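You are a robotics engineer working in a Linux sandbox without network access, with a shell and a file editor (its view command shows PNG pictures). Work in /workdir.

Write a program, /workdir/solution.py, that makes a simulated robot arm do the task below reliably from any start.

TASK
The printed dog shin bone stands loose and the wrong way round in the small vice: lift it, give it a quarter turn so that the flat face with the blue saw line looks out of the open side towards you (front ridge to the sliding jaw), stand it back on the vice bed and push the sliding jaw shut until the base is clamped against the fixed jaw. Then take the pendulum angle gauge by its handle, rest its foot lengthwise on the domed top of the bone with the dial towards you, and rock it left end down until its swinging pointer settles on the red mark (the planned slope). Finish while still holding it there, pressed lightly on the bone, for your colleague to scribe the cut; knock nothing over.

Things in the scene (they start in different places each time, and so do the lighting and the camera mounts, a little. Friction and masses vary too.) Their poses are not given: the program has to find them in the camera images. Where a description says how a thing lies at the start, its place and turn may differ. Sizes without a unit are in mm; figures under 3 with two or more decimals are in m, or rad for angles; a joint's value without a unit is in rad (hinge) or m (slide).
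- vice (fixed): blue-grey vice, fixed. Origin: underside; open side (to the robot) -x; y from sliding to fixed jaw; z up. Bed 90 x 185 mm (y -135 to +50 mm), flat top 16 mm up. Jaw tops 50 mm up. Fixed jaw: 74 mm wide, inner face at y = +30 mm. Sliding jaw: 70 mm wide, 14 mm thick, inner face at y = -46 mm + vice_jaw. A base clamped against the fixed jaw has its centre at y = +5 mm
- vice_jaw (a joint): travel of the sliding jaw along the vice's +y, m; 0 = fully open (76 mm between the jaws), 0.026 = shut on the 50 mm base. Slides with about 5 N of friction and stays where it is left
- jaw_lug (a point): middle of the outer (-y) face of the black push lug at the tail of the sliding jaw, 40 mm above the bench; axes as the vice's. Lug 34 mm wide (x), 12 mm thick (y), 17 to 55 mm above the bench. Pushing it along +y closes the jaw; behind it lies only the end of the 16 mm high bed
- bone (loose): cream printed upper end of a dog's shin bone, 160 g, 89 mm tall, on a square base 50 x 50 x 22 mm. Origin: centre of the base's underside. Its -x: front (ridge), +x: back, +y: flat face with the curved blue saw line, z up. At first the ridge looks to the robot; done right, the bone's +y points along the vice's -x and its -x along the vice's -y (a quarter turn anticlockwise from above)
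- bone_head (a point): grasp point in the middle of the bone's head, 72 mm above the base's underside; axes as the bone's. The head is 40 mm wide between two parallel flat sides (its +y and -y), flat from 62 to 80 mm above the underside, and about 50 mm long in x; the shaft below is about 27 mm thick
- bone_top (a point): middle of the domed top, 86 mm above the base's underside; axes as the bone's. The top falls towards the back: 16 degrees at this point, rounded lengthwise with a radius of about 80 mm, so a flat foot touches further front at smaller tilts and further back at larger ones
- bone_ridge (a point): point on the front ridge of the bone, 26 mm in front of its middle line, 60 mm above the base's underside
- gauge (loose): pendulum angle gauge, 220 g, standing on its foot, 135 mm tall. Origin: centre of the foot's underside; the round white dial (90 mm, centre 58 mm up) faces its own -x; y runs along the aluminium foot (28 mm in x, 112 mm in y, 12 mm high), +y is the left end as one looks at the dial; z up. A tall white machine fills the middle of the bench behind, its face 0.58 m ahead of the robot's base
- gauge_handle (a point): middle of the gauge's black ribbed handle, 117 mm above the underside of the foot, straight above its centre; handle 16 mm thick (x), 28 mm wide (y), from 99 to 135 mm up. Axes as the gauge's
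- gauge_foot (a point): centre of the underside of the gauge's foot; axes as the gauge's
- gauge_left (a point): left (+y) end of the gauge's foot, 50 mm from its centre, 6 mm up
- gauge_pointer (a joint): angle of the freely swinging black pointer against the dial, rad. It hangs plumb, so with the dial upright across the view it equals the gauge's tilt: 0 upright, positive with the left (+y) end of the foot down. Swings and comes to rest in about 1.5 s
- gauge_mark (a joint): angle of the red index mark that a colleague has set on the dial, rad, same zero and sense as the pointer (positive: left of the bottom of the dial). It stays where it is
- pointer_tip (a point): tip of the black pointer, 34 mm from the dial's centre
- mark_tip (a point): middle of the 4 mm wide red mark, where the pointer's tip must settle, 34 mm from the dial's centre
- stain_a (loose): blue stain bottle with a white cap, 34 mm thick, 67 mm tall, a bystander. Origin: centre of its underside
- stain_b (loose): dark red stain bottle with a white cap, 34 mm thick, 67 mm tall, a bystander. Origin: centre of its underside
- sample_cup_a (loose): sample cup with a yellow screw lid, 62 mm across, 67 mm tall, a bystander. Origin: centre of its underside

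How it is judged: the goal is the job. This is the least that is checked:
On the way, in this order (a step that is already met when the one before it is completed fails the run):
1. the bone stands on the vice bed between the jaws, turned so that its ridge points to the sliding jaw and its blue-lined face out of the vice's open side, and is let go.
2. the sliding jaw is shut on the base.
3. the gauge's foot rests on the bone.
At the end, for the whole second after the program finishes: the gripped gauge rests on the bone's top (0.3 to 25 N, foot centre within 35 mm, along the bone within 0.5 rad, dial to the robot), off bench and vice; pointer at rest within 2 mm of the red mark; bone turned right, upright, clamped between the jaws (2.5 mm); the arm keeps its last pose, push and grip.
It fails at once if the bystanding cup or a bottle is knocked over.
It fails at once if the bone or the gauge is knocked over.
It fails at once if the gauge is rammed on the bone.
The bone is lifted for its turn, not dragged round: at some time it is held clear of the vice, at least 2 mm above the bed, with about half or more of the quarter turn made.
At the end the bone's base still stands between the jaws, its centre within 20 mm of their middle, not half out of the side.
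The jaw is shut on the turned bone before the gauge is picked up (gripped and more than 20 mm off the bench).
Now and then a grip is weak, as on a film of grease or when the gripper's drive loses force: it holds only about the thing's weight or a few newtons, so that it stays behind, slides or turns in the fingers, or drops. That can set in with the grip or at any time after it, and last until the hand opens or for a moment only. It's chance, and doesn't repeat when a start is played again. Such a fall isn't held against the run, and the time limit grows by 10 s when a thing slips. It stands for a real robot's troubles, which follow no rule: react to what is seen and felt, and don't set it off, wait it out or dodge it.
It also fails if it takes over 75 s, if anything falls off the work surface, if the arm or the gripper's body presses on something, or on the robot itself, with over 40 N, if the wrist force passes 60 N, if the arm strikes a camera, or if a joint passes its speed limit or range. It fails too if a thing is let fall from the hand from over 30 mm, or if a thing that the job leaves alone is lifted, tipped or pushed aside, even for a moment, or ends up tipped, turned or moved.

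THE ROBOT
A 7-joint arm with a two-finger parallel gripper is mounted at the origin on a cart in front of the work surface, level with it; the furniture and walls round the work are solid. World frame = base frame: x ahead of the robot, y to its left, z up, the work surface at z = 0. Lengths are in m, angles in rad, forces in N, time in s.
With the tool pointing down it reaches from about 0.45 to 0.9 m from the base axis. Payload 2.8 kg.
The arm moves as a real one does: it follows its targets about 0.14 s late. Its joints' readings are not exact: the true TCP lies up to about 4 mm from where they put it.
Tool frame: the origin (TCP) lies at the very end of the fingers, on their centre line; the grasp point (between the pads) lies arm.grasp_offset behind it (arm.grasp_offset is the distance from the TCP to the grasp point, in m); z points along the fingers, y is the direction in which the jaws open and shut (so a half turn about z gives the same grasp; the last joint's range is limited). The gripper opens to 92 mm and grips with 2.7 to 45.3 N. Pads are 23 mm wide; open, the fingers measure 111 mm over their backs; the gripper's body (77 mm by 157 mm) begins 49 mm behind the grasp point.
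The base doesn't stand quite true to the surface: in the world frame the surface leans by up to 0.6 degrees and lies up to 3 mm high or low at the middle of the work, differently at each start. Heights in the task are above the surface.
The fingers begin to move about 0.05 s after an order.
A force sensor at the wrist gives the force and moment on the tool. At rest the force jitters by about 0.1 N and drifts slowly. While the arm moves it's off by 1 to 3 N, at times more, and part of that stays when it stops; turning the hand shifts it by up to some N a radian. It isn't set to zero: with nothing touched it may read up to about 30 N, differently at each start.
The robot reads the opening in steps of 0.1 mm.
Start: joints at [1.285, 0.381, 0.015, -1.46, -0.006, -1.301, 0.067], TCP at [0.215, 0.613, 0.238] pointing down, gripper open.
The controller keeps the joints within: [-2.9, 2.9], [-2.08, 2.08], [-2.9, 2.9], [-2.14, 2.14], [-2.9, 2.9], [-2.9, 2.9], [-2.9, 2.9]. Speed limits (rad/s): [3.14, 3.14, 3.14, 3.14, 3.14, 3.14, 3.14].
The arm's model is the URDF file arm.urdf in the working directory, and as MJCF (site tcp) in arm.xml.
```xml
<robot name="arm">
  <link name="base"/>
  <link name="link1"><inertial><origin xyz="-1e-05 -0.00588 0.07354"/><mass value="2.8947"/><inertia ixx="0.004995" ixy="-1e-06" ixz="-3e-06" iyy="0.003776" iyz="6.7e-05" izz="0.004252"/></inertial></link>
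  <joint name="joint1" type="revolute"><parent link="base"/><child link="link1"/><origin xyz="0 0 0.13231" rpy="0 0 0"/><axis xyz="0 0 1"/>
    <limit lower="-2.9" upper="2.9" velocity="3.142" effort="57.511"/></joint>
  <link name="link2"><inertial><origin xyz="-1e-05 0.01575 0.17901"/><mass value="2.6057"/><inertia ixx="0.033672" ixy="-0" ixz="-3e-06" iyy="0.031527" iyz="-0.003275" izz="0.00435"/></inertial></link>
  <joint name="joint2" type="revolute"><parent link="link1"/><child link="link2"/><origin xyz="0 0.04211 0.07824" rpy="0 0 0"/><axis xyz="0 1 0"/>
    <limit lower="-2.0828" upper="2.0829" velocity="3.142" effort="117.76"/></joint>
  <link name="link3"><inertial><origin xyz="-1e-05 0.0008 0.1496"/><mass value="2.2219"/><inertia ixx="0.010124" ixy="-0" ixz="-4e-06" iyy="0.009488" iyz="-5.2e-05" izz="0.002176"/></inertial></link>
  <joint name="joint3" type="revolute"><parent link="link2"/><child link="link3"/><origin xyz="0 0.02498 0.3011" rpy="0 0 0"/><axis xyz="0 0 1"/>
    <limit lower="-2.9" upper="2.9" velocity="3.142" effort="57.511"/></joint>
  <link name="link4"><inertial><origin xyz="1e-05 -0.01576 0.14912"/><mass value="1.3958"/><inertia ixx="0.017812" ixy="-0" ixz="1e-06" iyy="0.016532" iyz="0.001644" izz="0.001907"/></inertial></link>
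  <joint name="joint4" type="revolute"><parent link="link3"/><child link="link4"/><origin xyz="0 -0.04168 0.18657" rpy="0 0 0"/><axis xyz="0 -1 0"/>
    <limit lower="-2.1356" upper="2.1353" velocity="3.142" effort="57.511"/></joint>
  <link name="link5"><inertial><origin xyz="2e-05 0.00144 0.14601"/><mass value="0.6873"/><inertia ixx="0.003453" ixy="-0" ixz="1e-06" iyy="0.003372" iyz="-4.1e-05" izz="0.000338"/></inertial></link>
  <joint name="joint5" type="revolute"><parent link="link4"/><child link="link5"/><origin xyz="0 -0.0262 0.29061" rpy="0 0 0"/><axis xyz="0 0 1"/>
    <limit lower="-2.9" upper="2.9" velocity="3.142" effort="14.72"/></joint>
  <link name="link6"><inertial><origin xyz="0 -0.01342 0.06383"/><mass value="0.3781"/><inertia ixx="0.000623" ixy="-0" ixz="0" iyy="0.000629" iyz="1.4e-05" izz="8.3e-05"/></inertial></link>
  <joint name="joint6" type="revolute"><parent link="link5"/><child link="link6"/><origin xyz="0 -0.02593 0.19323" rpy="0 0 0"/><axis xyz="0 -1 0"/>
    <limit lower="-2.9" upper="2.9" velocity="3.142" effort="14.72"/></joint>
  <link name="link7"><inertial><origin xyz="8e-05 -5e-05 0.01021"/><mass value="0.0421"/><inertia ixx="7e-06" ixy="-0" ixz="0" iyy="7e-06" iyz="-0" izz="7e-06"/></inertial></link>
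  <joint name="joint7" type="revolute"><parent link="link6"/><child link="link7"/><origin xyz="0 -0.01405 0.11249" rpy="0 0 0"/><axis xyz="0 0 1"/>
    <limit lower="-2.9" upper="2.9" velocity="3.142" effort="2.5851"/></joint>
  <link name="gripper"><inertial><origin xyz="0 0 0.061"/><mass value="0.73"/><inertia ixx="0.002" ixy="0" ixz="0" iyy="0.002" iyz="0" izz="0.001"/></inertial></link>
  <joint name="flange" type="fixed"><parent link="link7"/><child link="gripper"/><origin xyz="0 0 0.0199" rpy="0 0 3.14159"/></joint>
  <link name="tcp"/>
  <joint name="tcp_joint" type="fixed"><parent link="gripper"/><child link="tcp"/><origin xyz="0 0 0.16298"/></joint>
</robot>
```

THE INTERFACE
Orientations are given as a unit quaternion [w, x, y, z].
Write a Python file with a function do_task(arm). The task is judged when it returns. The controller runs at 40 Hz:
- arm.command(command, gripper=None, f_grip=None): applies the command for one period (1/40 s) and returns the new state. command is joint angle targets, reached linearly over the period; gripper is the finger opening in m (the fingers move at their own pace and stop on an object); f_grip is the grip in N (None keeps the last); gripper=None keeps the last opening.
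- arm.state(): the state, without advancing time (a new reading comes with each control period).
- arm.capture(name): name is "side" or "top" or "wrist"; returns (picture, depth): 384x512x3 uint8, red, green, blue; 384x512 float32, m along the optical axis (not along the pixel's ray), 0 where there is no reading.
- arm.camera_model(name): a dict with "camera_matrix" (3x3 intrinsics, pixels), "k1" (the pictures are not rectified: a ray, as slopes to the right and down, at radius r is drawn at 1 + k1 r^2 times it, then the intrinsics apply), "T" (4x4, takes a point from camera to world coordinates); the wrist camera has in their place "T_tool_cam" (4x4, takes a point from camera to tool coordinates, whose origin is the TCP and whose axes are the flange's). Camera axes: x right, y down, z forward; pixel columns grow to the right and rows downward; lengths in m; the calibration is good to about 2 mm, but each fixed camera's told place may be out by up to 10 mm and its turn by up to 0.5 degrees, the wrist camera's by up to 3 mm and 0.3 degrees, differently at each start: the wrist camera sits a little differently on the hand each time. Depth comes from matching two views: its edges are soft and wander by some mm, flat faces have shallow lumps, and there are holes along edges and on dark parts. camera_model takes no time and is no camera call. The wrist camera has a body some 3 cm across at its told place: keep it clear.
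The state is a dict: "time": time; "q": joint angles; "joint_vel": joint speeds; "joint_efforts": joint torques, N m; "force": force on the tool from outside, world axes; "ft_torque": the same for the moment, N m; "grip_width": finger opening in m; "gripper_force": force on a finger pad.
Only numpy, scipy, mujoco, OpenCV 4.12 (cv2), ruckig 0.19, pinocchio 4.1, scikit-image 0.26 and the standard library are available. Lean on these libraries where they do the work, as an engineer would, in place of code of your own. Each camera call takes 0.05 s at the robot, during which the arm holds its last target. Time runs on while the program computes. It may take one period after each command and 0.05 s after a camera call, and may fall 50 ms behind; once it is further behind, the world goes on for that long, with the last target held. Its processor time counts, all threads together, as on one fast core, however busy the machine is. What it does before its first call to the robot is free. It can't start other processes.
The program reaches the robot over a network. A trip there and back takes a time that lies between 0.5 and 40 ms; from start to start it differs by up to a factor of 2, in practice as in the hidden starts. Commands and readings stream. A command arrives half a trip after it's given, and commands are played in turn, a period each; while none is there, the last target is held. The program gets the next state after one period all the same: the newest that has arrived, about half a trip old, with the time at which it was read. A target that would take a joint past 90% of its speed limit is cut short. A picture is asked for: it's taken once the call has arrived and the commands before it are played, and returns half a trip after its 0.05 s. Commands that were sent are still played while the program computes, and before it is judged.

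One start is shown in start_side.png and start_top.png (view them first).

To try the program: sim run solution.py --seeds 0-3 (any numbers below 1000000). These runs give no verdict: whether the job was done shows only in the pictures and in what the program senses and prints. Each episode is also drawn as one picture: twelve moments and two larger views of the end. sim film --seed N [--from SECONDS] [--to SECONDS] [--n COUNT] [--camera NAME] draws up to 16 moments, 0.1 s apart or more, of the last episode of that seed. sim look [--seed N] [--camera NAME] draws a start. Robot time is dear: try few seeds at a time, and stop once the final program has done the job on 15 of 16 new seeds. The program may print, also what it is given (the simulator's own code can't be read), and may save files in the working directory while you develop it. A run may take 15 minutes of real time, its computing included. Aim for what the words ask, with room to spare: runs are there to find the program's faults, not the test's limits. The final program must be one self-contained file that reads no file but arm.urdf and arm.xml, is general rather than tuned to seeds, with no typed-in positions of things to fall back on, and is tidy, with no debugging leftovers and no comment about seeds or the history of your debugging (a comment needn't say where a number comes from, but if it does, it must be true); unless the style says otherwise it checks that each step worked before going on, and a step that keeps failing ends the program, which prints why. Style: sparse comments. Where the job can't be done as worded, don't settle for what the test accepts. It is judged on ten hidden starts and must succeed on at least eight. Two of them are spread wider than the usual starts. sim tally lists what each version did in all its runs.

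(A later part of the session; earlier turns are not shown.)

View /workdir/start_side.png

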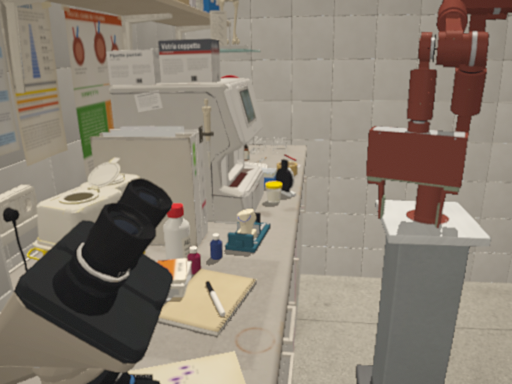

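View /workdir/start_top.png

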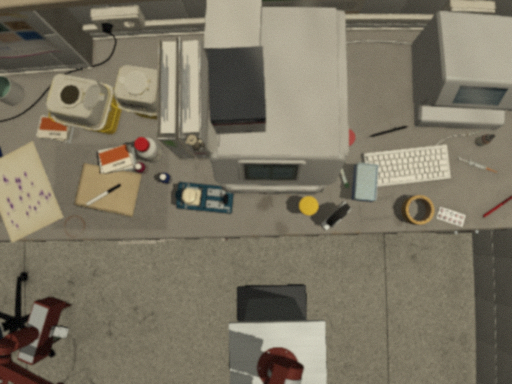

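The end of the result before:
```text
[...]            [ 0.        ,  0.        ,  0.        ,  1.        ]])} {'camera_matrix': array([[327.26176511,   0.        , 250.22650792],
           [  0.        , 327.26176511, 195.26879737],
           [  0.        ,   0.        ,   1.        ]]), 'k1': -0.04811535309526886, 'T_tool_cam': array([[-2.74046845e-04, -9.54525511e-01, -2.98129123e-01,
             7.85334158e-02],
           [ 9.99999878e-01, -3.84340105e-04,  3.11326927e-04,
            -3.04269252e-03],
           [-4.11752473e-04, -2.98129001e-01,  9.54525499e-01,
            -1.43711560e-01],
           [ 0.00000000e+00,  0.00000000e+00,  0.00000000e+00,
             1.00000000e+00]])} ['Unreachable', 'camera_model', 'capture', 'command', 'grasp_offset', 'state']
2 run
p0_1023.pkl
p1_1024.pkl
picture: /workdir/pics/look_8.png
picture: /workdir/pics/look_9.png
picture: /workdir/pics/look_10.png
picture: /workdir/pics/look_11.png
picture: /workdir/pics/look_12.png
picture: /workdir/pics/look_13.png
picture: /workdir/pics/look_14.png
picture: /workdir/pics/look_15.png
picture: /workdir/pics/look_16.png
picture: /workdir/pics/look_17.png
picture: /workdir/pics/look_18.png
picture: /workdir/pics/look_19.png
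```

```bash
cd /workdir; cat > mont.py <<'E'
import cv2, numpy as np
ims=[cv2.imread(f"pics/look_{i}.png") for i in range(8,20)]
print(ims[0].shape)
c=[cv2.resize(i[130:260,110:400],None,fx=2,fy=2,interpolation=cv2.INTER_CUBIC) for i in ims]
cv2.imwrite("m.png",np.vstack([np.hstack(c[i:i+3]) for i in range(0,12,3)]))
E
python mont.py
cat > v1.py <<'E'
import pickle,glob,cv2,numpy as np
def cloud(dep,m,T):
    K=m["camera_matrix"];v,u=np.mgrid[:384,:512]
    xd=(u-K[0,2])/K[0,0];yd=(v-K[1,2])/K[1,1];x,y=xd,yd
    for i in range(10):
        s=1+m["k1"]*(x*x+y*y);x,y=xd/s,yd/s
    return np.stack([x*dep,y*dep,dep],-1)@T[:3,:3].T+T[:3,3]
if __name__=="__main__":
  d=pickle.load(open(sorted(glob.glob("data/p*.pkl"))[0],"rb"))
  im,dep=d["top"];P=cloud(dep,d["top_m"],d["top_m"]["T"])
  z=np.clip((P[...,2]+.02)/.5*255,0,255).astype(np.uint8);c=cv2.applyColorMap(z,cv2.COLORMAP_TURBO);c[dep==0]=0
  z=np.clip((P[...,2]+.02)/.17*255,0,255).astype(np.uint8);c2=cv2.applyColorMap(z,cv2.COLORMAP_TURBO);c2[dep==0]=0
  f=lambda i:cv2.resize(i[110:260,110:400],None,fx=4,fy=4,interpolation=cv2.INTER_NEAREST)
  cv2.imwrite("m2.png",np.vstack([f(im[...,::-1]),f(c),f(c2)]))
  np.set_printoptions(precision=3,suppress=True,linewidth=200)
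  for v in range(120,245,4): print(v,P[v,260],P[v,225],P[v,190],P[v,340])
E
python v1.py
```

View /workdir/m.png

View /workdir/m2.png

```text
(384, 512, 3)
120 [0.694 0.058 0.572] [0.694 0.129 0.574] [0.762 0.242 0.311] [ 0.726 -0.129  0.449]
124 [0.685 0.058 0.573] [0.686 0.129 0.57 ] [0.752 0.242 0.308] [ 0.716 -0.129  0.451]
128 [0.683 0.058 0.548] [0.681 0.13  0.558] [0.741 0.242 0.308] [ 0.708 -0.13   0.445]
132 [0.684 0.058 0.509] [0.683 0.133 0.512] [0.731 0.242 0.305] [ 0.699 -0.13   0.445]
136 [0.684 0.057 0.468] [0.682 0.136 0.477] [0.724 0.245 0.286] [ 0.689 -0.13   0.444]
140 [0.679 0.057 0.449] [0.677 0.137 0.457] [0.71  0.242 0.303] [ 0.68  -0.129  0.444]
144 [0.669 0.057 0.448] [0.67  0.138 0.446] [0.704 0.246 0.279] [ 0.669 -0.128  0.45 ]
148 [0.659 0.057 0.451] [0.66  0.138 0.45 ] [0.705 0.256 0.214] [ 0.661 -0.129  0.442]
152 [0.651 0.057 0.448] [0.65  0.138 0.451] [0.7   0.262 0.177] [ 0.652 -0.129  0.443]
156 [0.641 0.057 0.448] [0.641 0.137 0.453] [0.702 0.275 0.094] [ 0.642 -0.128  0.445]
160 [0.632 0.057 0.447] [0.632 0.138 0.447] [0.702 0.287 0.016] [ 0.633 -0.128  0.446]
164 [0.624 0.057 0.441] [0.625 0.139 0.431] [0.689 0.287 0.015] [ 0.623 -0.128  0.447]
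168 [0.617 0.057 0.421] [0.62  0.141 0.405] [0.675 0.286 0.017] [ 0.615 -0.129  0.437]
172 [0.611 0.057 0.392] [0.613 0.142 0.38 ] [0.662 0.286 0.014] [ 0.608 -0.133  0.42 ]
176 [0.605 0.056 0.369] [0.606 0.144 0.358] [0.649 0.287 0.011] [ 0.602 -0.138  0.394]
180 [0.597 0.056 0.349] [0.599 0.146 0.33 ] [0.636 0.287 0.009] [ 0.595 -0.143  0.369]
184 [0.59  0.056 0.314] [0.591 0.148 0.304] [0.623 0.287 0.005] [ 0.589 -0.151  0.325]
188 [0.477 0.067 1.41 ] [0.599 0.162 0.107] [0.609 0.286 0.01 ] [0.477 0.067 1.41 ]
192 [0.585 0.054 0.128] [0.595 0.169 0.014] [0.595 0.286 0.009] [ 0.596 -0.216  0.003]
196 [0.577 0.053 0.075] [0.582 0.17  0.003] [0.583 0.287 0.002] [ 0.582 -0.215  0.007]
200 [0.569 0.053 0.008] [0.568 0.169 0.016] [0.569 0.286 0.008] [ 0.569 -0.215  0.005]
204 [0.555 0.053 0.007] [0.553 0.166 0.046] [0.555 0.286 0.007] [ 0.555 -0.215  0.003]
208 [0.542 0.053 0.004] [0.54  0.166 0.057] [0.542 0.286 0.009] [ 0.542 -0.214  0.005]
212 [0.529 0.053 0.013] [0.527 0.166 0.053] [0.529 0.286 0.006] [ 0.528 -0.214  0.005]
216 [0.515 0.053 0.007] [0.515 0.167 0.039] [0.515 0.286 0.005] [ 0.515 -0.214  0.005]
220 [0.502 0.053 0.013] [0.502 0.168 0.025] [0.502 0.286 0.005] [ 0.501 -0.209  0.03 ]
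224 [0.489 0.053 0.007] [0.477 0.067 1.41 ] [0.489 0.286 0.003] [ 0.488 -0.193  0.106]
228 [0.476 0.053 0.005] [0.476 0.168 0.024] [0.475 0.285 0.012] [ 0.475 -0.194  0.102]
232 [0.463 0.053 0.008] [0.462 0.169 0.007] [0.462 0.285 0.009] [ 0.462 -0.209  0.027]
236 [0.449 0.053 0.008] [0.449 0.169 0.005] [0.449 0.285 0.008] [ 0.449 -0.213  0.005]
240 [0.477 0.067 1.41 ] [0.477 0.067 1.41 ] [0.477 0.067 1.41 ] [0.477 0.067 1.41 ]
244 [ 0.39   0.044 -0.859] [ 0.389  0.232 -0.861] [ 0.388  0.423 -0.881] [ 0.388 -0.39  -0.883]
```

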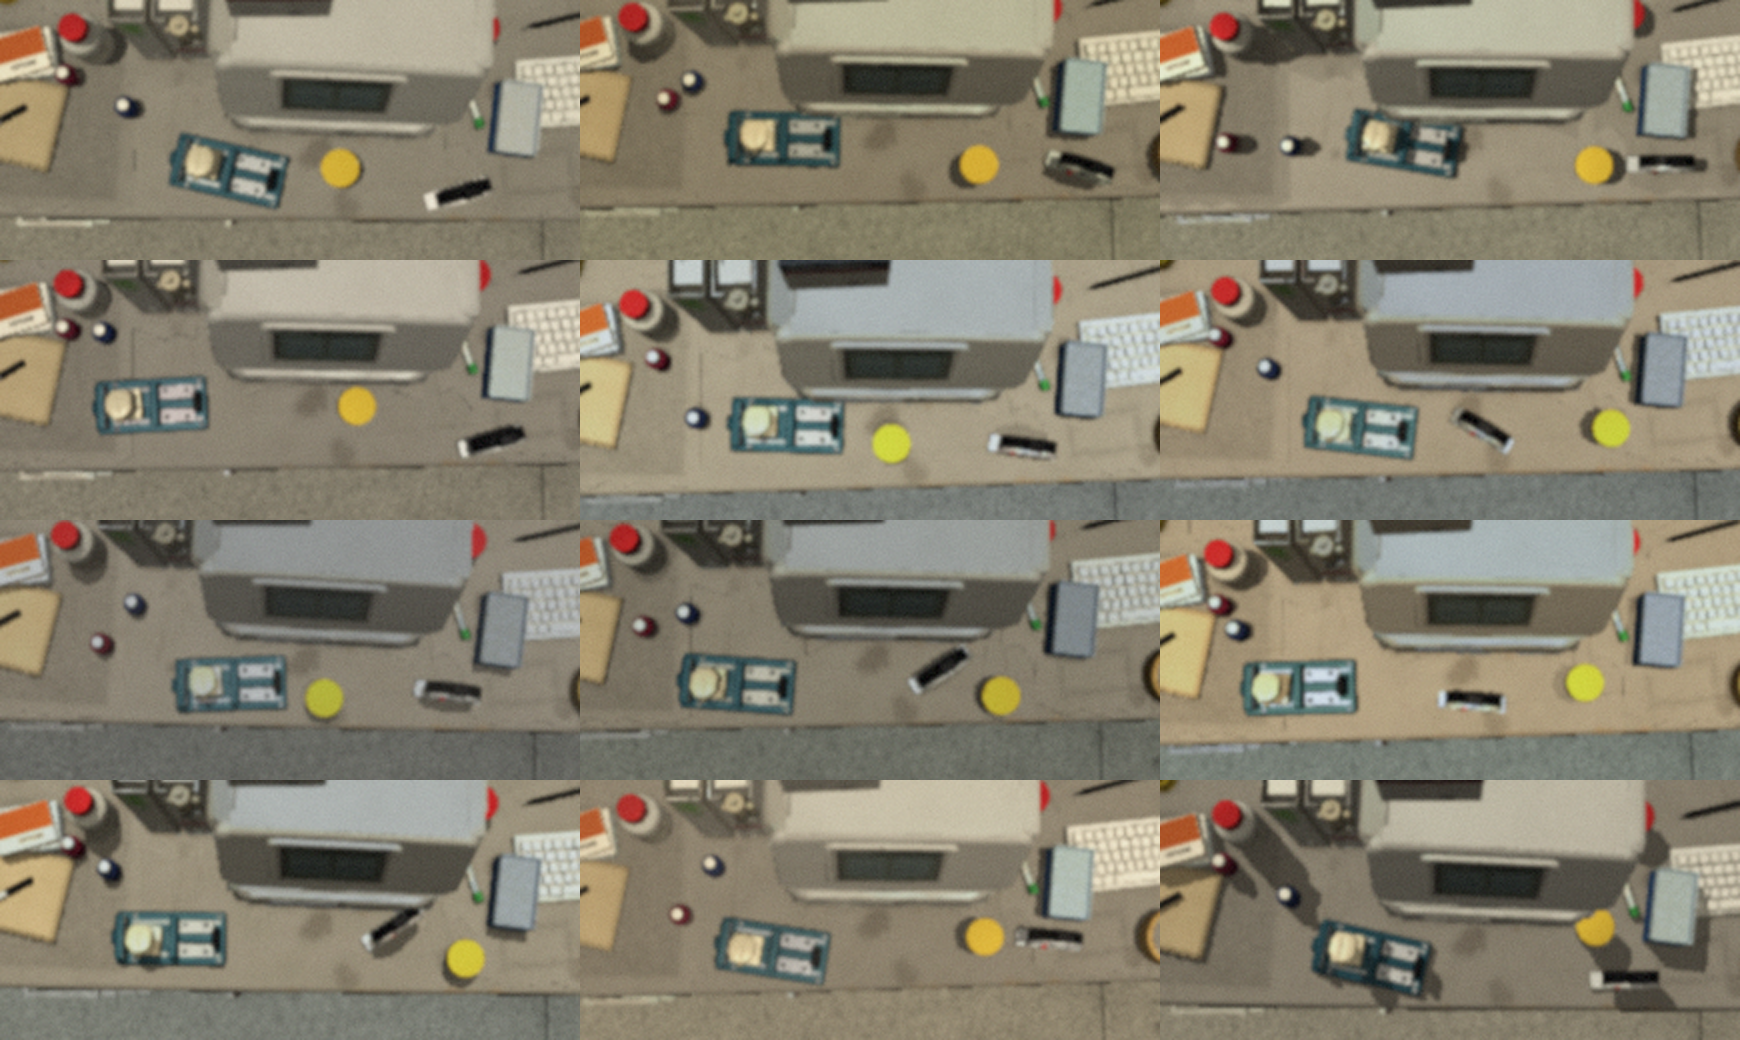

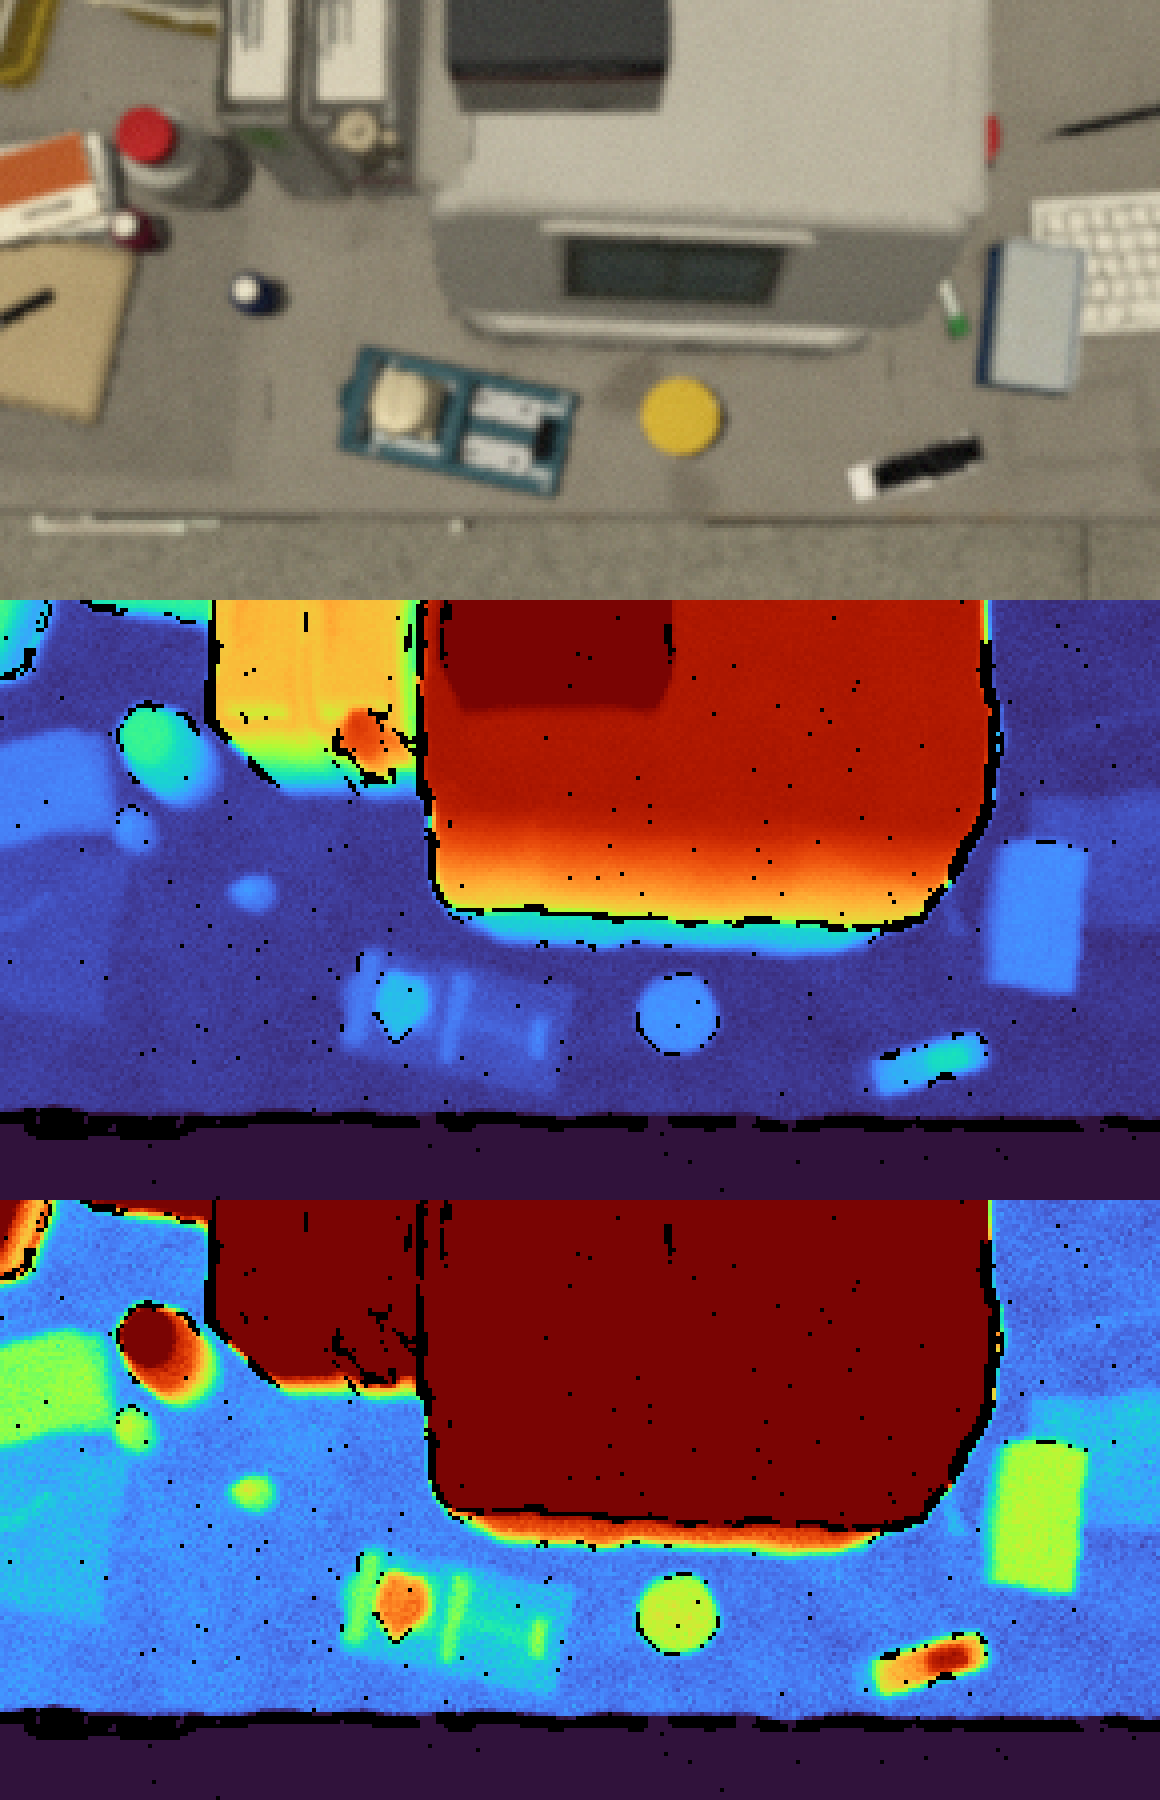

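```bash
cd /workdir; cat > kin.py <<'E'
import numpy as np, mujoco
from scipy.spatial.transform import Rotation as Rot
np.set_printoptions(precision=3,suppress=True,linewidth=200)
M=mujoco.MjModel.from_xml_path("arm.xml");D=mujoco.MjData(M)
def fk(q):
    D.qpos[:]=q;mujoco.mj_kinematics(M,D);T=np.eye(4);T[:3,:3]=D.site_xmat[0].reshape(3,3);T[:3,3]=D.site_xpos[0];return T
def jac():
    mujoco.mj_comPos(M,D);J=np.zeros((6,7));mujoco.mj_jacSite(M,D,J[:3],J[3:],0);return J
def ik(T,q,free=(0,1,2,3,5,6)):
    q=np.array(q,float);free=list(free)
    for i in range(200):
        C=fk(q);e=np.r_[T[:3,3]-C[:3,3],Rot.from_matrix(T[:3,:3]@C[:3,:3].T).as_rotvec()]
        if np.abs(e).max()<1e-6:break
        J=jac()[:,free];d=J.T@np.linalg.solve(J@J.T+1e-5*np.eye(6),e);q[free]+=d*min(1,.2/np.abs(d).max())
    return q,np.abs(e).max()
def pose(p,yaw=0,pitch=0,roll=0):
    T=np.eye(4);T[:3,:3]=Rot.from_euler("ZXY",[yaw,-roll,-pitch]).as_matrix()@np.diag([-1,1,-1.]);T[:3,3]=p;return T
if __name__=="__main__":
  q0=np.array([1.285, 0.381, 0.015, -1.46, -0.006, -1.301, 0.067]);print(fk(q0))
  for q5 in (2.7,-2.7,2.5,-2.5):
    print("q5",q5)
    for n,T in dict(bone=pose([.5,.17,.077]),bone2=pose([.55,.28,.077],1.57),lug=pose([.49,.05,.04],0,0,-.17),g=pose([.47,-.02,.105],.5),g2=pose([.48,-.25,.105],-.5),fin=pose([.5,.22,.2],0,0,.4),look=pose([.42,-.1,.17]),look2=pose([.42,0,.2]),p=pose([.53,0,.105],0,.2)).items():
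        q=np.array([0,.2,0,-1.9,q5,1.0,0]);q[0]=np.arctan2(T[1,3],T[0,3])+np.sign(q5)*.8*S if (S:=1) else 0;q[2]=-np.sign(q5)*.8
        q,e=ik(T,q);fk(q);print(n,q,"%.0e"%e,"elbow",D.xpos[4],"wrist",D.xpos[6])
E
python kin.py
```

```text
[[ 0.331  0.944  0.     0.215]
 [ 0.944 -0.331 -0.     0.613]
 [-0.     0.    -1.     0.238]
 [ 0.     0.     0.     1.   ]]
q5 2.7
bone [-0.683  0.4    1.17  -2.029  2.7    0.996  0.709] 1e-10 elbow [ 0.207 -0.103  0.645] wrist [0.509 0.159 0.372]
bone2 [-0.243  0.51   0.866 -1.783  2.7    1.055 -0.785] 5e-09 elbow [ 0.268 -0.025  0.621] wrist [0.56  0.27  0.372]
lug [-1.135  0.518  1.343 -2.154  2.7    0.879  0.455] 2e-07 elbow [ 0.169 -0.226  0.614] wrist [ 0.496 -0.012  0.329]
g [-1.435  0.382  1.634 -2.153  2.7    1.058 -0.068] 3e-09 elbow [ 0.099 -0.209  0.647] wrist [ 0.476 -0.033  0.4  ]
g2 [-1.537  0.406  1.247 -1.98   2.7    1.069  0.407] 3e-09 elbow [ 0.061 -0.227  0.643] wrist [ 0.479 -0.264  0.4  ]
fin [ 0.231  0.307  0.371 -1.677  2.7    1.432  0.718] 1e-08 elbow [0.151 0.065 0.671] wrist [0.509 0.325 0.476]
look [-0.284  0.016 -0.    -2.022  2.7    1.161 -0.101] 4e-01 elbow [0.015 0.022 0.698] wrist [ 0.424 -0.1    0.471]
look2 [-0.059  0.001 -0.001 -2.052  2.7    1.152  0.124] 4e-01 elbow [0.002 0.025 0.698] wrist [ 0.425 -0.003  0.464]
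p [-1.344  0.287  1.526 -2.156  2.7    0.816  0.431] 5e-07 elbow [ 0.104 -0.159  0.666] wrist [ 0.477 -0.013  0.396]
q5 -2.7
bone [ 0.895  0.511 -0.781 -1.875 -2.7    0.936 -0.091] 1e-10 elbow [0.104 0.19  0.65 ] wrist [0.499 0.156 0.372]
bone2 [ 0.899  0.625 -0.666 -1.664 -2.7    1.008 -1.485] 2e-10 elbow [0.138 0.228 0.621] wrist [0.551 0.266 0.372]
lug [ 0.286  0.382 -0.411 -2.033 -2.7    0.823 -0.414] 2e-09 elbow [0.151 0.075 0.669] wrist [ 0.484 -0.013  0.329]
g [ 0.722  0.438 -0.977 -1.969 -2.7    0.964 -0.971] 4e-07 elbow [0.103 0.149 0.667] wrist [ 0.464 -0.033  0.4  ]
g2 [ 0.112  0.513 -0.825 -1.818 -2.7    1.005 -0.392] 2e-10 elbow [0.207 0.062 0.65 ] wrist [ 0.469 -0.259  0.4  ]
fin [ 1.339  0.864 -1.324 -1.57  -2.7    1.373  0.01 ] 2e-07 elbow [0.024 0.349 0.558] wrist [0.5   0.322 0.478]
look [ 0.832  0.407 -1.299 -1.967 -2.7    1.101 -0.655] 3e-09 elbow [0.064 0.153 0.674] wrist [ 0.411 -0.111  0.465]
look2 [ 1.182  0.409 -1.429 -1.95  -2.7    1.169 -0.418] 2e-10 elbow [0.002 0.167 0.674] wrist [ 0.414 -0.013  0.495]
p [ 0.645  0.373 -0.82  -1.985 -2.7    0.739 -0.418] 3e-10 elbow [0.096 0.121 0.676] wrist [ 0.466 -0.013  0.393]
q5 2.5
bone [-0.823  0.575  1.435 -2.027  2.5    1.12   0.901] 3e-10 elbow [ 0.249 -0.178  0.597] wrist [0.511 0.161 0.372]
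bone2 [-0.432  0.636  1.178 -1.794  2.5    1.16  -0.616] 1e-09 elbow [ 0.313 -0.088  0.58 ] wrist [0.561 0.272 0.372]
lug [-1.205  0.692  1.514 -2.145  2.5    0.998  0.645] 2e-08 elbow [ 0.183 -0.297  0.56 ] wrist [ 0.498 -0.011  0.329]
g [-1.423  0.603  1.748 -2.14   2.5    1.203  0.125] 5e-09 elbow [ 0.119 -0.296  0.589] wrist [ 0.478 -0.031  0.4  ]
g2 [-1.651  0.593  1.495 -1.975  2.5    1.197  0.595] 2e-09 elbow [ 0.039 -0.311  0.592] wrist [ 0.481 -0.264  0.4  ]
fin [-0.358  0.415  1.173 -1.744  2.5    1.577  0.952] 1e-09 elbow [ 0.235 -0.033  0.641] wrist [0.511 0.328 0.475]
look [-0.233  0.014  0.    -1.989  2.5    1.234 -0.015] 6e-01 elbow [0.012 0.023 0.698] wrist [ 0.432 -0.082  0.482]
look2 [-0.     0.003 -0.004 -1.987  2.5    1.268  0.179] 6e-01 elbow [0.001 0.025 0.698] wrist [0.437 0.018 0.487]
p [-1.376  0.454  1.658 -2.144  2.5    0.931  0.611] 1e-08 elbow [ 0.118 -0.233  0.63 ] wrist [ 0.479 -0.012  0.396]
q5 -2.5
bone [ 1.045  0.638 -1.001 -1.872 -2.5    0.994 -0.239] 1e-09 elbow [0.093 0.249 0.623] wrist [0.497 0.156 0.372]
bone2 [ 1.039  0.738 -0.892 -1.658 -2.5    1.065 -1.62 ] 9e-09 elbow [0.119 0.283 0.593] wrist [0.549 0.266 0.372]
lug [ 0.543  0.486 -0.715 -2.013 -2.5    0.881 -0.563] 5e-07 elbow [0.156 0.136 0.655] wrist [ 0.483 -0.012  0.329]
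g [ 0.853  0.586 -1.18  -1.972 -2.5    1.025 -1.129] 9e-09 elbow [0.118 0.213 0.638] wrist [ 0.462 -0.031  0.4  ]
g2 [ 0.255  0.648 -1.05  -1.815 -2.5    1.065 -0.539] 7e-09 elbow [0.245 0.112 0.621] wrist [ 0.468 -0.257  0.4  ]
fin [ 1.359  1.038 -1.508 -1.583 -2.5    1.441 -0.153] 9e-07 elbow [0.021 0.403 0.494] wrist [0.498 0.322 0.477]
look [ 0.881  0.588 -1.455 -1.979 -2.5    1.171 -0.834] 8e-09 elbow [0.102 0.222 0.639] wrist [ 0.41  -0.109  0.465]
look2 [ 1.186  0.603 -1.561 -1.965 -2.5    1.244 -0.609] 2e-07 elbow [0.029 0.249 0.636] wrist [ 0.412 -0.012  0.495]
p [ 0.803  0.486 -1.027 -1.983 -2.5    0.784 -0.565] 1e-08 elbow [0.104 0.173 0.658] wrist [ 0.464 -0.012  0.393]
```

```bash
cd /workdir; cat > probe2.py <<'E'
exec(open("/workdir/kin.py").read().split("if __name__")[0].replace('"arm.xml"','"/workdir/arm.xml"'))
import pickle,glob
def do_task(arm):
    shots=[];log=[]
    q=np.array(arm.state()["q"])
    def go(q1,T):
        nonlocal q
        n=int(T*40)
        for i in range(1,n+1):
            s=i/n;s=s**3*(10-15*s+6*s*s);c=q+(q1-q)*s;log.append((c,arm.command(c)))
        q=q1
    def look(T,t=1.5):
        q1,e=ik(T,q);print(q1,e);assert e<1e-4 and abs(q1[3])<2.12
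        go(q1,t)
        for i in range(16):log.append((q,arm.command(q)))
        shots.append((arm.capture("wrist"),arm.state()))
    top=arm.capture("top");side=arm.capture("side")
    q1,e=ik(pose([.25,.42,.30]),[1.5,.5,-.9,-1.7,-2.65,1.2,0]);print(q1,e)
    go(q1,2.5)
    look(pose([.42,.22,.32],0,.3))
    look(pose([.47,.19,.18],0,.1))
    look(pose([.51,.23,.14],0,.1))
    look(pose([.49,.15,.17],0,0))
    look(pose([.42,0,.34],0,.25))
    look(pose([.42,-.19,.2],0,0))
    look(pose([.44,-.2,.17],.3,0.05))
    look(pose([.485,-.19,.16],.3,0))
    pickle.dump(dict(shots=shots,log=log,top=top,side=side,m={n:arm.camera_model(n) for n in("top","side","wrist")}),open("/workdir/data/a0.pkl","wb"))
E
sim run probe2.py --seeds 0; ls -t pics | head -3
```

```text
seed 0: ran (19.64 s)
  peaks (forces smoothed over 0.04 s; joint_speed as a share of its limit): {'wrist_N': 1.7, 'joint_speed': 0.75}
  printed:
    [ 2.049  0.492 -1.41  -1.665 -2.65   1.412  0.576] 1.5849894158290323e-08
    [ 1.944  0.522 -1.765 -1.832 -2.65   1.141  0.083] 1.422688020480418e-07
    [ 1.329  0.473 -1.203 -1.862 -2.65   1.045 -0.051] 3.813254580636666e-08
    [ 1.153  0.526 -0.979 -1.799 -2.65   0.983 -0.003] 3.935439715608274e-07
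    [ 1.106  0.503 -1.098 -1.805 -2.65   1.141 -0.156] 1.8830004361314323e-08
    [ 1.721  0.436 -1.999 -1.888 -2.65   1.222 -0.386] 3.692799954713166e-10
    [ 0.6    0.469 -1.32  -1.872 -2.65   1.19  -0.887] 2.4093602668529e-09
    [ 0.456  0.43  -1.151 -1.891 -2.65   1.088 -1.19 ] 2.0028945169059398e-10
    [ 0.397  0.511 -1.055 -1.799 -2.65   1.123 -1.125] 9.092451180858774e-09
seed 0 drawn, picture: /workdir/pics/film_3_0.png
1 run
film_3_0.png
look_19.png
look_18.png
```

```bash
cd /workdir; cat > v2.py <<'E'
from kin import *
from v1 import cloud
import pickle,cv2
d=pickle.load(open("data/a0.pkl","rb"));m=d["m"]["wrist"]
rows=[]
for (im,dep),s in d["shots"]:
    P=cloud(dep,m,fk(s["q"])@m["T_tool_cam"])
    z=np.clip((P[...,2]+.02)/.17*255,0,255).astype(np.uint8);c=cv2.applyColorMap(z,cv2.COLORMAP_TURBO);c[dep==0]=0
    rows.append(np.hstack([im[...,::-1],c]))
cv2.imwrite("m.png",np.vstack([np.hstack(rows[i:i+2]) for i in range(0,8,2)]))
for c,s in d["log"][::12]: print("%.2f"%s["time"],(c-s["q"])*1000,s["force"],s["ft_torque"])
E
python v2.py
```

View /workdir/m.png

View /workdir/pics/film_3_0.png

```text
0.14 [-0.004  0.005  0.009 -0.065  0.014  0.018  0.024] [  4.093   7.756 -12.899] [ 0.191 -0.237 -0.085]
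0.44 [  9.625   1.547 -20.797  -3.704 -34.608  36.24    6.525] [  3.626   7.464 -12.741] [ 0.173 -0.196 -0.084]
0.74 [  36.387    5.408  -71.332  -13.697 -129.232  137.53    23.377] [  2.059   7.128 -13.16 ] [ 0.11   0.008 -0.04 ]
1.04 [  65.612    9.111 -123.771  -20.965 -226.744  237.684   42.038] [  4.302   8.254 -12.568] [-0.126  0.368  0.021]
1.34 [  86.03    11.73  -153.406  -26.093 -282.231  295.357   52.875] [  3.596   8.243 -13.201] [-0.47   0.492  0.01 ]
1.64 [  81.077   11.741 -151.258  -26.377 -271.292  283.476   51.822] [  3.055   8.087 -10.442] [-0.62   0.241 -0.001]
1.94 [  59.622    8.783 -116.453  -20.273 -204.736  215.473   39.133] [  3.361   6.64  -13.839] [-0.375  0.014 -0.015]
2.24 [  30.97     4.935  -60.993  -12.022 -103.683  112.009   19.708] [  2.657   5.195 -13.041] [ 0.027 -0.069 -0.006]
2.54 [  9.458   1.497 -13.273  -5.246 -16.803  22.305   3.023] [  1.67    5.707 -12.759] [ 0.248 -0.081  0.008]
2.84 [ -2.092   0.74   -9.101  -4.879   0.73   -5.881 -12.113] [  2.406   6.328 -13.014] [ 0.319 -0.098  0.005]
3.14 [-16.748   3.566 -43.089 -20.311   0.668 -32.913 -56.246] [  2.086   6.534 -12.939] [ 0.317 -0.034  0.013]
3.44 [-21.597   5.506 -63.233 -29.803   0.682 -48.704 -84.952] [  2.284   6.433 -12.525] [0.303 0.028 0.026]
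3.74 [-12.385   4.391 -46.226 -21.886   0.868 -36.599 -64.708] [  2.343   5.585 -13.304] [0.269 0.127 0.038]
4.04 [ -1.861   1.285 -10.62   -5.12    0.887  -9.221 -17.128] [  2.609   5.949 -13.006] [0.287 0.195 0.062]
4.34 [ 0.107 -0.04  -0.496 -0.225  0.793 -0.329 -0.605] [  2.508   6.293 -13.477] [0.312 0.21  0.079]
4.71 [-3.022 -0.305  2.763 -0.172  0.219 -0.474 -0.692] [  2.47   6.29 -13.41] [0.319 0.206 0.068]
5.01 [-56.051  -6.476  50.373  -2.838  -0.139  -8.189 -11.166] [  2.586   6.108 -13.048] [0.329 0.213 0.071]
5.31 [-106.093  -10.888   96.682   -5.292   -0.142  -16.043  -21.419] [  2.711   5.767 -13.707] [0.338 0.143 0.065]
5.61 [-98.505 -10.682  90.621  -4.713  -0.122 -14.946 -17.883] [  2.512   6.628 -13.035] [0.346 0.076 0.039]
5.91 [-36.386  -6.188  37.675  -1.634  -0.073  -5.868  -5.154] [  2.676   5.941 -13.135] [0.32  0.014 0.032]
6.21 [-0.383 -1.273  2.145 -0.101 -0.075 -0.204  0.833] [  2.365   6.234 -13.149] [0.319 0.01  0.03 ]
6.57 [-1.205 -0.007  0.091 -0.096 -0.097  0.027  0.856] [  2.336   6.109 -13.191] [0.315 0.006 0.027]
6.87 [-11.656   3.802  11.505   4.425  -0.077  -3.193   2.751] [  2.285   6.322 -12.855] [0.321 0.019 0.027]
7.17 [-26.514   9.607  33.35   11.198  -0.075  -9.177   7.215] [  2.393   6.603 -12.344] [0.312 0.014 0.034]
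7.47 [-30.213   9.212  38.639  11.254  -0.116 -10.689   8.318] [  2.248   6.457 -13.095] [0.31  0.009 0.03 ]
7.77 [-17.048   4.994  21.928   6.268  -0.14   -6.089   4.747] [  2.378   6.483 -13.089] [ 0.32  -0.     0.029]
8.07 [-1.722  0.52   2.32   0.672 -0.111 -0.662  0.51 ] [  2.389   6.428 -13.037] [0.321 0.004 0.025]
8.37 [-0.107  0.09   0.079  0.01  -0.108 -0.016 -0.011] [  2.401   6.196 -13.036] [0.322 0.013 0.024]
8.73 [-1.11  -0.592 -3.154 -0.166 -0.108  4.195 -4.094] [  2.54    6.288 -12.901] [0.315 0.006 0.033]
9.03 [ -5.865  -5.351 -16.442  -1.408  -0.131  19.284 -18.327] [  2.361   6.013 -12.58 ] [ 0.317 -0.002  0.024]
9.33 [ -8.19   -5.11  -21.299  -3.517  -0.128  28.052 -26.977] [  2.878   6.379 -13.228] [ 0.336 -0.045  0.023]
9.63 [ -5.771  -2.978 -15.481  -1.428  -0.089  20.753 -20.125] [  2.923   5.975 -12.803] [ 0.306 -0.061  0.017]
9.93 [ 1.404 -0.601 -3.497 -0.277 -0.084  4.927 -5.301] [  2.078   6.302 -12.927] [ 0.292 -0.079  0.013]
10.23 [ 1.367 -0.078 -0.235 -0.044 -0.09   0.05  -0.178] [  2.355   6.307 -12.888] [ 0.312 -0.09   0.001]
10.60 [ 1.859 -0.356 -4.458 -0.425 -0.097  0.379 -1.136] [  2.598   6.32  -12.791] [ 0.311 -0.082  0.003]
10.90 [ 51.912  -6.03  -77.701  -7.067  -0.137   6.921 -19.427] [  2.985   6.251 -13.438] [ 0.345 -0.093  0.01 ]
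11.20 [ 103.813  -11.265 -153.058  -14.103   -0.129   13.679  -38.41 ] [  1.784   7.126 -13.757] [ 0.355 -0.017  0.03 ]
11.50 [  97.095   -9.626 -142.767  -13.393   -0.012   12.753  -36.098] [  2.386   5.937 -14.444] [0.343 0.077 0.047]
11.80 [ 38.859  -2.58  -56.914  -5.39    0.389   5.136 -14.484] [  2.187   6.004 -12.804] [0.297 0.144 0.05 ]
12.10 [ 1.22   0.865 -2.409 -0.217  0.362  0.189 -0.524] [  2.426   6.157 -13.415] [0.311 0.159 0.069]
12.47 [-0.061  0.85  -0.078  0.017  0.335 -0.02   0.045] [  2.439   6.45  -13.284] [0.315 0.167 0.055]
12.77 [-59.728   2.81   37.558   1.125   0.304  -2.29  -25.454] [  2.204   6.55  -12.929] [0.341 0.153 0.062]
13.07 [-170.233    5.563  103.516    5.509    0.243   -6.064  -74.632] [  2.8     7.03  -12.864] [0.37  0.113 0.054]
13.37 [-198.097    5.984  120.576    6.999    0.2     -6.63   -87.457] [  2.753   6.662 -13.526] [0.37  0.003 0.033]
13.67 [-109.334    3.476   70.399    6.162    0.213   -2.816  -53.49 ] [  2.684   6.033 -13.11 ] [ 0.33  -0.084  0.011]
13.97 [-9.064  0.733  9.782  4.261  0.248  3.56  -9.108] [  1.795   5.975 -12.723] [ 0.294 -0.072 -0.005]
14.27 [-0.303  0.22   0.481  0.729  0.187 -3.236 -1.049] [  2.049   6.17  -12.878] [ 0.323 -0.082  0.014]
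14.63 [-5.61  -0.997  3.87  -0.385  0.179 -3.267 -6.844] [  2.31    6.03  -13.016] [ 0.319 -0.091  0.009]
14.93 [-17.685  -7.168  20.208  -4.423   0.209 -12.521 -36.324] [  2.333   6.151 -13.036] [ 0.32  -0.083  0.012]
15.23 [-25.365  -8.031  29.917  -5.548   0.025 -18.265 -53.712] [  2.628   6.165 -13.122] [ 0.312 -0.057  0.008]
15.53 [-18.631  -6.171  22.256  -4.59    0.051 -13.667 -36.126] [  2.296   5.756 -13.107] [ 0.301 -0.027  0.026]
15.83 [-4.313 -1.592  5.337 -1.228  0.048 -3.301 -8.291] [  2.572   6.065 -12.983] [ 0.298 -0.011  0.037]
16.13 [-0.133 -0.041  0.096 -0.148  0.053 -0.057  0.282] [  2.383   6.017 -12.946] [ 0.3   -0.008  0.033]
16.49 [-0.424  0.427  0.5    0.439  0.052  0.183  0.631] [  2.429   5.972 -12.941] [ 0.296 -0.014  0.026]
16.79 [-4.992  9.65   8.432 11.253 -0.021  3.802  5.933] [  2.216   5.879 -13.25 ] [0.288 0.007 0.037]
17.09 [-9.98  14.469 16.195 16.267 -0.084  6.237 10.987] [  2.546   5.784 -12.512] [ 0.294 -0.021  0.029]
17.39 [-9.338 12.655 15.063 14.485 -0.115  5.684 10.125] [  2.625   5.736 -13.016] [ 0.307 -0.049  0.027]
17.69 [-3.742  4.96   5.997  5.755 -0.141  2.279  4.096] [  2.243   6.013 -13.086] [ 0.307 -0.061  0.02 ]
17.99 [-0.133  0.255  0.301  0.289 -0.12   0.074  0.153] [  2.47    6.05  -12.877] [ 0.31  -0.062  0.03 ]
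```

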